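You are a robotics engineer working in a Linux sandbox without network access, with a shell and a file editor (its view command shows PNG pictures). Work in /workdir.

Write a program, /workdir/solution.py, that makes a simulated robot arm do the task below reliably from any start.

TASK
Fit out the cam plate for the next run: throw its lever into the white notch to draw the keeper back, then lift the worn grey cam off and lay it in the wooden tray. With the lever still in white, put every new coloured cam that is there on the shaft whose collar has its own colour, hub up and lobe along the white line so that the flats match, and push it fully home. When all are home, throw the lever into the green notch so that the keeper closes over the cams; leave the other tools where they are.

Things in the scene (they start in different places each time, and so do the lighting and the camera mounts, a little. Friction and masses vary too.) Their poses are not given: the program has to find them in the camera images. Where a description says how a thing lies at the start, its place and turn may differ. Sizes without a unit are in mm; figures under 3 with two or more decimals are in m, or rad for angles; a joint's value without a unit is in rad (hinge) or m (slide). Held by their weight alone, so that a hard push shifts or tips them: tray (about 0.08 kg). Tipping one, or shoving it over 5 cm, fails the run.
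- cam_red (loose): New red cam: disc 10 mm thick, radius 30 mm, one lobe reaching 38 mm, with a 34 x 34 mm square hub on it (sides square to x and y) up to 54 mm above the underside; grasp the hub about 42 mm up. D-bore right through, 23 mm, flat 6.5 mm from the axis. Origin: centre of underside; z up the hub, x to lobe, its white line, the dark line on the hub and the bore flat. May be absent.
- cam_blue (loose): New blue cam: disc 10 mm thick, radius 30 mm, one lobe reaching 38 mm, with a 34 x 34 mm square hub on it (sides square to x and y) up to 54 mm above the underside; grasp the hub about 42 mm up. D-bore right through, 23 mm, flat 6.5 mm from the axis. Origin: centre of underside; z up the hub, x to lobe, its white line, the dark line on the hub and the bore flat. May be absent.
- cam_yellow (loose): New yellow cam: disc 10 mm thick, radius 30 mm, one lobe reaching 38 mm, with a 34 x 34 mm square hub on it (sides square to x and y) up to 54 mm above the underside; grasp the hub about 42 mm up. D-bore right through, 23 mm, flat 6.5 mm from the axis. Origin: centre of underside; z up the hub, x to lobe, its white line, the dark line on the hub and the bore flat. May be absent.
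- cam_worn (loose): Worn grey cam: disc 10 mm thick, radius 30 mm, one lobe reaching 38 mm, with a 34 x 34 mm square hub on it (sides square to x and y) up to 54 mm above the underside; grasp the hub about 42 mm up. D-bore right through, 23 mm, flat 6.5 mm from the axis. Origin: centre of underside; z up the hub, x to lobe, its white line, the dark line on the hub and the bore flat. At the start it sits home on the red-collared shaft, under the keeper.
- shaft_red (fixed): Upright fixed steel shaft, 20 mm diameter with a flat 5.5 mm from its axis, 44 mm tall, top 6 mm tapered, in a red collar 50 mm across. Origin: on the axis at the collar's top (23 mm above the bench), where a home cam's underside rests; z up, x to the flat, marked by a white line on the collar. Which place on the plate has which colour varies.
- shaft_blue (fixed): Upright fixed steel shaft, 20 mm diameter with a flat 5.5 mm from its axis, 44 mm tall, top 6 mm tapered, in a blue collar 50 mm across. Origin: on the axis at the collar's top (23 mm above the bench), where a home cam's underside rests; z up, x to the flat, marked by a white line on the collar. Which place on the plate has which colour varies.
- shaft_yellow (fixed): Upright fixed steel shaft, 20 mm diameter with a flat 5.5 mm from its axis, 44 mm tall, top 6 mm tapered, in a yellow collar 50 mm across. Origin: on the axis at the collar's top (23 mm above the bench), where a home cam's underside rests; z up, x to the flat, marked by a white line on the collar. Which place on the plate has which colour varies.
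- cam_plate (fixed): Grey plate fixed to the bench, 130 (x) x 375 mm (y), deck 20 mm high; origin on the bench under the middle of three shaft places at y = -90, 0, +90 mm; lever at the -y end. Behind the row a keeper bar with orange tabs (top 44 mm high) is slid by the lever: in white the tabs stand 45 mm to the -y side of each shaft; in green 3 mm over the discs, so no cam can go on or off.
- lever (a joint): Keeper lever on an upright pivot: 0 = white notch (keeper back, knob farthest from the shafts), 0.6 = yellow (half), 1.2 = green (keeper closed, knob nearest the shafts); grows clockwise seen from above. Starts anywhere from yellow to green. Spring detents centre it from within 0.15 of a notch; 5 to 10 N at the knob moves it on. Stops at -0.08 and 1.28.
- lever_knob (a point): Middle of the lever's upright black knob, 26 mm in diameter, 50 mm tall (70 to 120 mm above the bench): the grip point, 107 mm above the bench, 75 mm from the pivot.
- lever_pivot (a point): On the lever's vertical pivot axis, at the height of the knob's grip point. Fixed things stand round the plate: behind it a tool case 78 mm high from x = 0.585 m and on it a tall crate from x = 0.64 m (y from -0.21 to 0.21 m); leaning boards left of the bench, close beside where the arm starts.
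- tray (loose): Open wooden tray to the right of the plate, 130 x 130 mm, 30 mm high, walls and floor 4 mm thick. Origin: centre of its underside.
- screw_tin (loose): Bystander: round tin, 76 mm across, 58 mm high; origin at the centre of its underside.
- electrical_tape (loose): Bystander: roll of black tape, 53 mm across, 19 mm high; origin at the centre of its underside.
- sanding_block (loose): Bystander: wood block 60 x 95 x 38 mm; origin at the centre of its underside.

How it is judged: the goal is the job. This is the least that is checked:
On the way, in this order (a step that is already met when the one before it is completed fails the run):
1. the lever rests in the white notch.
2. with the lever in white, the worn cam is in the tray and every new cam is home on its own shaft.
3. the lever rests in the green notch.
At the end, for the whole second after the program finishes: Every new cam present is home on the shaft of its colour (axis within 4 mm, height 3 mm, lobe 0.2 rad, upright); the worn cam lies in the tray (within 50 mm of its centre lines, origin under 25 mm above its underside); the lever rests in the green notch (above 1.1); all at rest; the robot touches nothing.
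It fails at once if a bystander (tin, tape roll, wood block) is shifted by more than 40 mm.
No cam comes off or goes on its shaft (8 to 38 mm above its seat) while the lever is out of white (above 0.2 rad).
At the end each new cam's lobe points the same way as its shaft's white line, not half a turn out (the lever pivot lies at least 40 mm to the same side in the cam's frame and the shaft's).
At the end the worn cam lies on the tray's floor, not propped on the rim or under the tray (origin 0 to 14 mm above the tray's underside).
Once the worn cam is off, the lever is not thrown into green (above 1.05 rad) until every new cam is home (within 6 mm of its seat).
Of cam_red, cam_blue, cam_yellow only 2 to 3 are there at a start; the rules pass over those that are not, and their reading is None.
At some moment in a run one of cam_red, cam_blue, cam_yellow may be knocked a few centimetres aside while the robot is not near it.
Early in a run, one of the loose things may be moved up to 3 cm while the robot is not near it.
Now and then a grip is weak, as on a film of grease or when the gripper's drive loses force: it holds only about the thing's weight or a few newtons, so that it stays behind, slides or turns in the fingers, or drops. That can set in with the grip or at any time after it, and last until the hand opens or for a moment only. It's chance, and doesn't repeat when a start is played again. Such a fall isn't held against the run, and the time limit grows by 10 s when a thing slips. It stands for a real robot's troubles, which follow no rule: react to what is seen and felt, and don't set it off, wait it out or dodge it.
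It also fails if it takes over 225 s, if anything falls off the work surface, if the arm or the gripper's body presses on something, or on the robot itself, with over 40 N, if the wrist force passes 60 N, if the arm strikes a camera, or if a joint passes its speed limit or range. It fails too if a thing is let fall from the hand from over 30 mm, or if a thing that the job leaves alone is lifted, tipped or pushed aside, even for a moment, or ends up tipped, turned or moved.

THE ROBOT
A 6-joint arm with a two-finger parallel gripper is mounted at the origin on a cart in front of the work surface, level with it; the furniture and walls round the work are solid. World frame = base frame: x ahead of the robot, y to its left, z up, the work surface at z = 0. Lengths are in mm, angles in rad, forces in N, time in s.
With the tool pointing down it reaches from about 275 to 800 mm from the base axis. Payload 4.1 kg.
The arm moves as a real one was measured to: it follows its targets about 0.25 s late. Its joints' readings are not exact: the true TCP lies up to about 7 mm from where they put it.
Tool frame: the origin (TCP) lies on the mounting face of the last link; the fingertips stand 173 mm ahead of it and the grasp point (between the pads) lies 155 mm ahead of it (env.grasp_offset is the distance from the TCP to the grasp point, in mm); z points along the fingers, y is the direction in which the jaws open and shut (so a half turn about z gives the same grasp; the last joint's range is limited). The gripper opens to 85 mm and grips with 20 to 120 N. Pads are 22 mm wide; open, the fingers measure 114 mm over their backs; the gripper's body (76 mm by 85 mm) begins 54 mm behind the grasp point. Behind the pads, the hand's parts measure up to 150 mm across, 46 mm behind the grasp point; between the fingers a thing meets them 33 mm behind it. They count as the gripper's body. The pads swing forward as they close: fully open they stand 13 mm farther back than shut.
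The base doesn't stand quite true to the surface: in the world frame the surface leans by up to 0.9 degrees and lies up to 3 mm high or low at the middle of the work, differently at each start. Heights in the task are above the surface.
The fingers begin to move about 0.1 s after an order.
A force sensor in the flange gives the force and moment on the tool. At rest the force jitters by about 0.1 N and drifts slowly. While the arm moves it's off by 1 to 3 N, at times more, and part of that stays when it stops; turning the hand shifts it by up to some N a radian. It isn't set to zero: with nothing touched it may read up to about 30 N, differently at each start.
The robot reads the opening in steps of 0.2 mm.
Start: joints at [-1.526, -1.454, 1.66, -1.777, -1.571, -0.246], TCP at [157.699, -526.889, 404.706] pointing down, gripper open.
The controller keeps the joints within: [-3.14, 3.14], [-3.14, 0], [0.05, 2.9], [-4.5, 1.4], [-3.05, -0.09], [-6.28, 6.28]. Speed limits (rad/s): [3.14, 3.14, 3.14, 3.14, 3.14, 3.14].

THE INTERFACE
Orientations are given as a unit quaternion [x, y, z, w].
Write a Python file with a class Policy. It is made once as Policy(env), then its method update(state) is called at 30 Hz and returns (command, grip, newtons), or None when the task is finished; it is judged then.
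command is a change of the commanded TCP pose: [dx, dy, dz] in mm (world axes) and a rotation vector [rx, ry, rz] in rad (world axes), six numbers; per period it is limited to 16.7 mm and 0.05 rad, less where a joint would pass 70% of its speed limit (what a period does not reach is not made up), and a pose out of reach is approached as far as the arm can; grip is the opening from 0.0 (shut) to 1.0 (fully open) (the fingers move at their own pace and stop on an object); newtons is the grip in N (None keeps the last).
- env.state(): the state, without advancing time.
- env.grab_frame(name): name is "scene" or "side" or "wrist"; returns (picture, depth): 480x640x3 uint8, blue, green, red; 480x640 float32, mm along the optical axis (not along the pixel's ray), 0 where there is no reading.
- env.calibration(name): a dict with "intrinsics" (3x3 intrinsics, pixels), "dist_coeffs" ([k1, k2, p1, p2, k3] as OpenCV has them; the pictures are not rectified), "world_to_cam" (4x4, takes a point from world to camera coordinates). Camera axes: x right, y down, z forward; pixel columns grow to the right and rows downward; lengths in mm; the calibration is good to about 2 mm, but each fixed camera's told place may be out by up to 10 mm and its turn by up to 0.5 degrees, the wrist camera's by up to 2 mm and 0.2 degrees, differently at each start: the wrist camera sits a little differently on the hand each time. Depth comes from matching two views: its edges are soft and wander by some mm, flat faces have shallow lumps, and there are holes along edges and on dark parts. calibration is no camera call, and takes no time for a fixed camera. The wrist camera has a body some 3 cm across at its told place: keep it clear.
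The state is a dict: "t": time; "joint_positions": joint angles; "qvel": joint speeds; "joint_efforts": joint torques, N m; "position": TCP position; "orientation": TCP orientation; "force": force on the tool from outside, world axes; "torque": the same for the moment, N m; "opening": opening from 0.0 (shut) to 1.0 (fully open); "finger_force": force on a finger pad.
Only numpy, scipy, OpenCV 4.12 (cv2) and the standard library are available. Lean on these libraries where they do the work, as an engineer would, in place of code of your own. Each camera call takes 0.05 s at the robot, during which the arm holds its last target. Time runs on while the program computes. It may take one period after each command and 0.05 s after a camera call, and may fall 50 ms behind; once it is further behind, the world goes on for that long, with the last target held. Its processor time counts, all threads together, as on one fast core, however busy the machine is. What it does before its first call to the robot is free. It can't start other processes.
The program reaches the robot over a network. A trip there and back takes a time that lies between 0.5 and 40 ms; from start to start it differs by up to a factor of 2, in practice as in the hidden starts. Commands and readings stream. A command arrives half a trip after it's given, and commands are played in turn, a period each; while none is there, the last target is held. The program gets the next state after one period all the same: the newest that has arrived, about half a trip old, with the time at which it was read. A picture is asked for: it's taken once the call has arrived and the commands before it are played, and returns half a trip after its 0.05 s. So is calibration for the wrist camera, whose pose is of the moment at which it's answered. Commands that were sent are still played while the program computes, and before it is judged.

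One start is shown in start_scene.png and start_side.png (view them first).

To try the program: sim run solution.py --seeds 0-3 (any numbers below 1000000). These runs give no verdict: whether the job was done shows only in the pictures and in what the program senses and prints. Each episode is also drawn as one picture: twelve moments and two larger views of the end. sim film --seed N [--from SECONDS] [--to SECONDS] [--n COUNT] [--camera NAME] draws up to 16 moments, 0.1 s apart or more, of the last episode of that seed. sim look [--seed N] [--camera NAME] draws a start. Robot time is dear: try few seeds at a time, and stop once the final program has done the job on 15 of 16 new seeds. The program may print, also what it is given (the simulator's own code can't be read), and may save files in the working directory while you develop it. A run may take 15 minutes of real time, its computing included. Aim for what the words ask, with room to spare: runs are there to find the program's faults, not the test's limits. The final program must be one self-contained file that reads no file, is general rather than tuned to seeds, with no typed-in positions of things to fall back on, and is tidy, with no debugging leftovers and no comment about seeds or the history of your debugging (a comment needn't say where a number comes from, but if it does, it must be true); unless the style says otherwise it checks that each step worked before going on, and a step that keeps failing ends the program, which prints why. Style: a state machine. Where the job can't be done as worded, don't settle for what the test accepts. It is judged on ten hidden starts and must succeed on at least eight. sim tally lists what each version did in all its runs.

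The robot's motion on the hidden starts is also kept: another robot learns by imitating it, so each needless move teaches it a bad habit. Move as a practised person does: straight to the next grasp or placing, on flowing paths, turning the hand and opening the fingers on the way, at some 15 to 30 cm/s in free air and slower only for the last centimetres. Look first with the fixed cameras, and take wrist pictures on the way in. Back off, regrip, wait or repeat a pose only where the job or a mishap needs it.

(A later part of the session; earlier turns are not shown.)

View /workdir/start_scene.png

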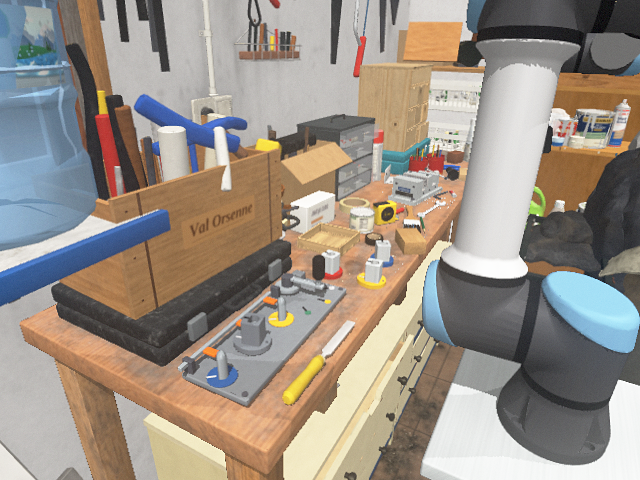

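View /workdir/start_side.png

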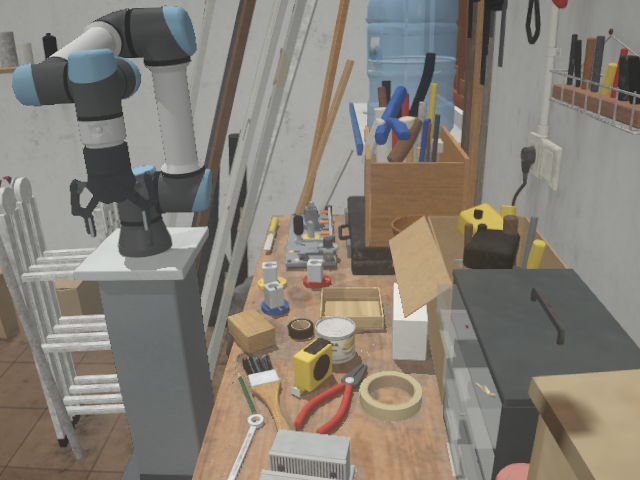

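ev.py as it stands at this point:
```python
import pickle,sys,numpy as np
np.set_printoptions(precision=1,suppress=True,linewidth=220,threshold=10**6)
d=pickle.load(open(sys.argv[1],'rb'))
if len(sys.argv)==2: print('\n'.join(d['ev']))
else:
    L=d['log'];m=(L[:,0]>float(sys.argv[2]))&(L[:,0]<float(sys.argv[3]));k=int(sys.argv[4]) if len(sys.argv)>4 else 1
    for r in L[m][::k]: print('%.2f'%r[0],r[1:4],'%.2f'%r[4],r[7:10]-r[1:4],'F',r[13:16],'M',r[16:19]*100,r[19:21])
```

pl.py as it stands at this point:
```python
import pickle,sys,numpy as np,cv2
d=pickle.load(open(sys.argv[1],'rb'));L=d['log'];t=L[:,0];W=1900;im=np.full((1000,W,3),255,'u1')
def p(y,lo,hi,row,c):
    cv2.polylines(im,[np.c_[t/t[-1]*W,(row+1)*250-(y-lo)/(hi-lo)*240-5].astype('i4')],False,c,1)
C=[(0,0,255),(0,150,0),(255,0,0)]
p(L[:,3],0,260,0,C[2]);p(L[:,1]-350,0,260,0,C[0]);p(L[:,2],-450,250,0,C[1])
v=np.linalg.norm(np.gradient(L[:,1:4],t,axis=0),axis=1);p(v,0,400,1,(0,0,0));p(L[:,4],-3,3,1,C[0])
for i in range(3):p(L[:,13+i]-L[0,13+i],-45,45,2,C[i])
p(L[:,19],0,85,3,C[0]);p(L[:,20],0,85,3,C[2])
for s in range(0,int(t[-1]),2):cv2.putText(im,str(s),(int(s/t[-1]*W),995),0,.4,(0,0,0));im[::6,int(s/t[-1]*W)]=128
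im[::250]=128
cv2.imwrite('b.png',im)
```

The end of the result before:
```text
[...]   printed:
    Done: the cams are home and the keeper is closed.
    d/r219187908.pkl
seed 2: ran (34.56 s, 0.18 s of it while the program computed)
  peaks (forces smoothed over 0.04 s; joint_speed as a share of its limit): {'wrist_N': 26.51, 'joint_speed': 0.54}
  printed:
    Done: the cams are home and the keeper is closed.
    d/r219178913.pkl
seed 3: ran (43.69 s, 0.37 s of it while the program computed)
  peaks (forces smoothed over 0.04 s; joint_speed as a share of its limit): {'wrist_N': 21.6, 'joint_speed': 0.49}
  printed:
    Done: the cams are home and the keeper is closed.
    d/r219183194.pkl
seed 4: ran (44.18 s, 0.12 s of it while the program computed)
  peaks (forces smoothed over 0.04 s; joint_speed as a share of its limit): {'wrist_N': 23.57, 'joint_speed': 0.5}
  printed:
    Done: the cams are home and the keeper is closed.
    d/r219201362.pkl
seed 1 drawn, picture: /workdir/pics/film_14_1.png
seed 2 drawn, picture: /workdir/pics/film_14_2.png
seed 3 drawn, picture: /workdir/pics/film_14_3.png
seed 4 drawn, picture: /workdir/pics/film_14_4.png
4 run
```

```bash
cd /workdir; python3 ev.py d/r219183194.pkl; python3 ev.py d/r219178913.pkl; python3 pl.py d/r219183194.pkl; cp b.png c.png; python3 pl.py d/r219178913.pkl
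```

View /workdir/c.png

View /workdir/b.png

```text
0.10 >> survey worn
0.13 >> grip lever worn
2.22  look 2 [ 361. -223.  250.]
2.22   cams ['red', 'blue', 'yellow'] {'red': '(518.1 -262.3 0.3 y0.618 t0.014)', 'blue': '(400.6 -341.4 -0.6 y-1.049 t0.021)', 'yellow': '(421.4 -246.6 -1.0 y0.252 t0.013)'}
2.77  look 3 [ 424. -127.  235.]
2.77   lever True [469.7 -67.4 119.8] [ 530.5 -111.4   57.9] 1.245
3.02  look 4 [450. -88. 211.]
3.02   lever True [469.  -67.4 120. ] [ 532.  -108.    58.2] 1.191
3.02   cams ['worn'] {'worn': '(484.6 171.0 22.2 y-0.533 t0.030)'}
4.33 >> throw lever worn
6.07  look 5 [ 470. -151.  108.]
6.07   lever True [ 471.  -150.8  121.1] [ 533.4 -109.2   58.8] 0.030
6.07 >> next cam worn
6.07 >> pick worn
8.37  look 6 [484. 165. 108.]
8.37   cams ['worn'] {'worn': '(485.9 170.1 25.8 y-0.566 t0.027)'}
8.37   seat blue True (486.9 79.7 25.7 y0.047 t0.021)
8.37   seat yellow True (488.2 -11.1 25.9 y0.754 t0.021)
9.13 >> lay in tray worn
11.51  look 7 [ 515. -241.  179.]
11.51   cams [] {}
11.51   tray True (577.5 -378.5 1.9 y-0.098 t0.016) (572.0 -396.0 2.8 y-0.098 t0.015)
12.07  look 8 [ 557. -371.  151.]
12.07   held True (-0.9 -1.1 -42.2 y0.005 t0.010)
12.07   tray True (572.0 -396.0 2.8 y-0.098 t0.015) (572.5 -392.5 2.3 y-0.018 t0.013)
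13.28  look 9 [ 564. -391.   49.]
13.28 >> next cam worn
13.28 >> pick red
14.85  look 10 [ 520. -268.   98.]
14.85   cams ['red'] {'red': '(519.7 -261.2 1.6 y0.624 t0.012)'}
15.75 >> carry to shaft red
18.69  look 11 [466. 179. 137.]
18.69   held True (0.6 -1.2 -41.8 y0.006 t0.004)
18.69   seat red True (486.3 170.4 25.4 y-0.529 t0.022)
18.69 >> push home red
20.73  look 12 [485. 172.  68.]
20.73   home True (0.6 1.2 0.9 y-0.008 t0.013) h23.3
20.73 >> next cam red
20.73 >> pick blue
22.97  look 13 [ 423. -214.  155.]
22.97   cams ['blue'] {'blue': '(400.3 -343.8 0.1 y-1.051 t0.022)'}
23.37  look 14 [ 408. -300.  145.]
23.37   cams ['blue'] {'blue': '(400.2 -341.1 -0.7 y-1.040 t0.020)'}
24.57 >> carry to shaft blue
27.20  look 15 [463.  76. 138.]
27.20   held True (-0.9 -1.0 -41.9 y0.002 t0.012)
27.20   seat blue True (487.2 80.1 25.1 y0.051 t0.019)
27.20 >> push home blue
29.27  look 16 [487.  81.  67.]
29.27   home True (0.7 0.0 0.7 y0.004 t0.004) h23.2
29.27 >> next cam blue
29.27 >> pick yellow
31.27  look 17 [ 427. -222.  140.]
31.27   cams ['yellow'] {'yellow': '(398.7 -203.1 -0.7 y-0.210 t0.025)'}
32.94 >> carry to shaft yellow
35.12  look 18 [470. -27. 137.]
35.12   held True (-0.2 -1.1 -41.8 y0.011 t0.014)
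35.12   seat yellow True (488.0 -9.3 24.6 y0.746 t0.017)
35.12 >> push home yellow
37.18  look 19 [486.  -8.  67.]
37.18   home True (0.7 -1.0 0.8 y-0.001 t0.005) h23.2
37.18 >> next cam yellow
37.18 >> grip lever yellow
38.16  look 20 [482. -63. 151.]
38.16   lever True [ 472.4 -151.4  122. ] [ 534.9 -109.9   59.7] 0.034
38.49  look 21 [ 475. -123.  154.]
38.49   lever True [ 473.5 -152.3  121.3] [ 533.  -106.7   58.9] -0.034
39.66 >> throw lever yellow
41.42  look 22 [469. -66. 109.]
41.42   lever True [468.9 -67.5 121.4] [ 532.2 -107.8   59.6] 1.187
41.42 >> withdraw yellow
0.06 >> survey worn
0.09 >> grip lever worn
1.98  look 2 [ 336. -220.  250.]
1.98   cams ['red'] {'red': '(527.0 -256.9 1.5 y-0.008 t0.011)'}
2.51  look 3 [ 397. -113.  231.]
2.51   lever True [440.1 -53.4 123. ] [ 497.1 -102.2   60.1] 1.225
2.72  look 4 [418. -77. 208.]
2.72   lever True [441.9 -53.9 123.1] [ 500.7 -100.4   60.3] 1.186
2.72   cams ['worn'] {'worn': '(471.5 93.4 26.0 y-0.804 t0.009)'}
3.95 >> throw lever worn
5.68  look 5 [ 435. -137.  110.]
5.68   lever True [ 433.8 -137.9  123.3] [ 499.6 -102.    60.6] 0.018
5.68 >> next cam worn
5.68 >> pick worn
7.08  look 6 [452. -34. 155.]
7.08   cams ['worn'] {'worn': '(472.6 91.4 27.3 y-0.801 t0.011)'}
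7.08   seat blue True (481.2 183.3 27.4 y-0.702 t0.005)
7.08   seat yellow True (464.3 3.0 27.4 y0.117 t0.005)
7.83  look 7 [472.  84. 122.]
7.83   cams [] {}
7.83   seat blue True (479.1 182.8 28.6 y-0.635 t0.007)
7.83   seat yellow True (463.9 3.2 28.4 y0.140 t0.007)
8.69 >> lay in tray worn
10.79  look 8 [ 519. -242.  182.]
10.79   cams ['red', 'yellow'] {'red': '(531.1 -259.6 2.9 y-0.009 t0.031)', 'yellow': '(417.8 -385.5 3.2 y0.488 t0.009)'}
10.79   tray True (577.5 -378.5 -5.7 y0.000 t0.008) (578.0 -393.0 3.6 y0.000 t0.003)
11.44  look 9 [ 563. -370.  151.]
11.44   held True (-1.9 -0.9 -41.5 y-0.004 t0.008)
11.44   tray True (578.0 -393.0 3.6 y0.000 t0.003) (578.5 -392.5 2.3 y0.000 t0.002)
12.77  look 10 [ 572. -391.   48.]
12.77 >> next cam worn
12.77 >> pick red
14.34  look 11 [ 532. -265.  102.]
14.34   cams ['red'] {'red': '(529.8 -256.9 1.8 y-0.018 t0.013)'}
15.28 >> carry to shaft red
17.81  look 12 [457. 104. 139.]
17.81   held True (-0.2 -1.7 -41.4 y-0.002 t0.012)
17.81   seat red True (471.8 93.1 29.1 y-0.777 t0.007)
17.81 >> push home red
19.94  look 13 [472.  94.  70.]
19.94   home True (0.3 0.4 -0.3 y0.005 t0.002) h23.0
19.94 >> next cam red
19.94 >> pick yellow
22.48  look 14 [ 422. -361.  137.]
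22.48   cams ['yellow'] {'yellow': '(417.7 -384.4 1.2 y0.460 t0.002)'}
23.58 >> carry to shaft yellow
26.08  look 15 [442.  -3. 140.]
26.08   held True (0.6 -1.4 -42.3 y-0.000 t0.003)
26.08   seat yellow True (464.5 2.1 27.8 y0.136 t0.006)
26.08 >> push home yellow
28.19  look 16 [463.   3.  70.]
28.19   home True (0.4 -0.2 -0.1 y-0.006 t0.002) h22.9
28.19 >> next cam yellow
28.19 >> grip lever yellow
29.12  look 17 [454. -46. 152.]
29.12   lever True [ 433.3 -134.7  124.2] [ 501.3 -103.2   61.6] 0.084
29.47  look 18 [ 441. -106.  156.]
29.47   lever True [ 435.9 -139.2  123.8] [ 500.7 -101.5   61. ] -0.010
30.60 >> throw lever yellow
32.33  look 19 [440. -55. 113.]
32.33   lever True [442.5 -51.2 124.1] [ 498.5 -101.1   61.3] 1.245
32.33 >> withdraw yellow
```

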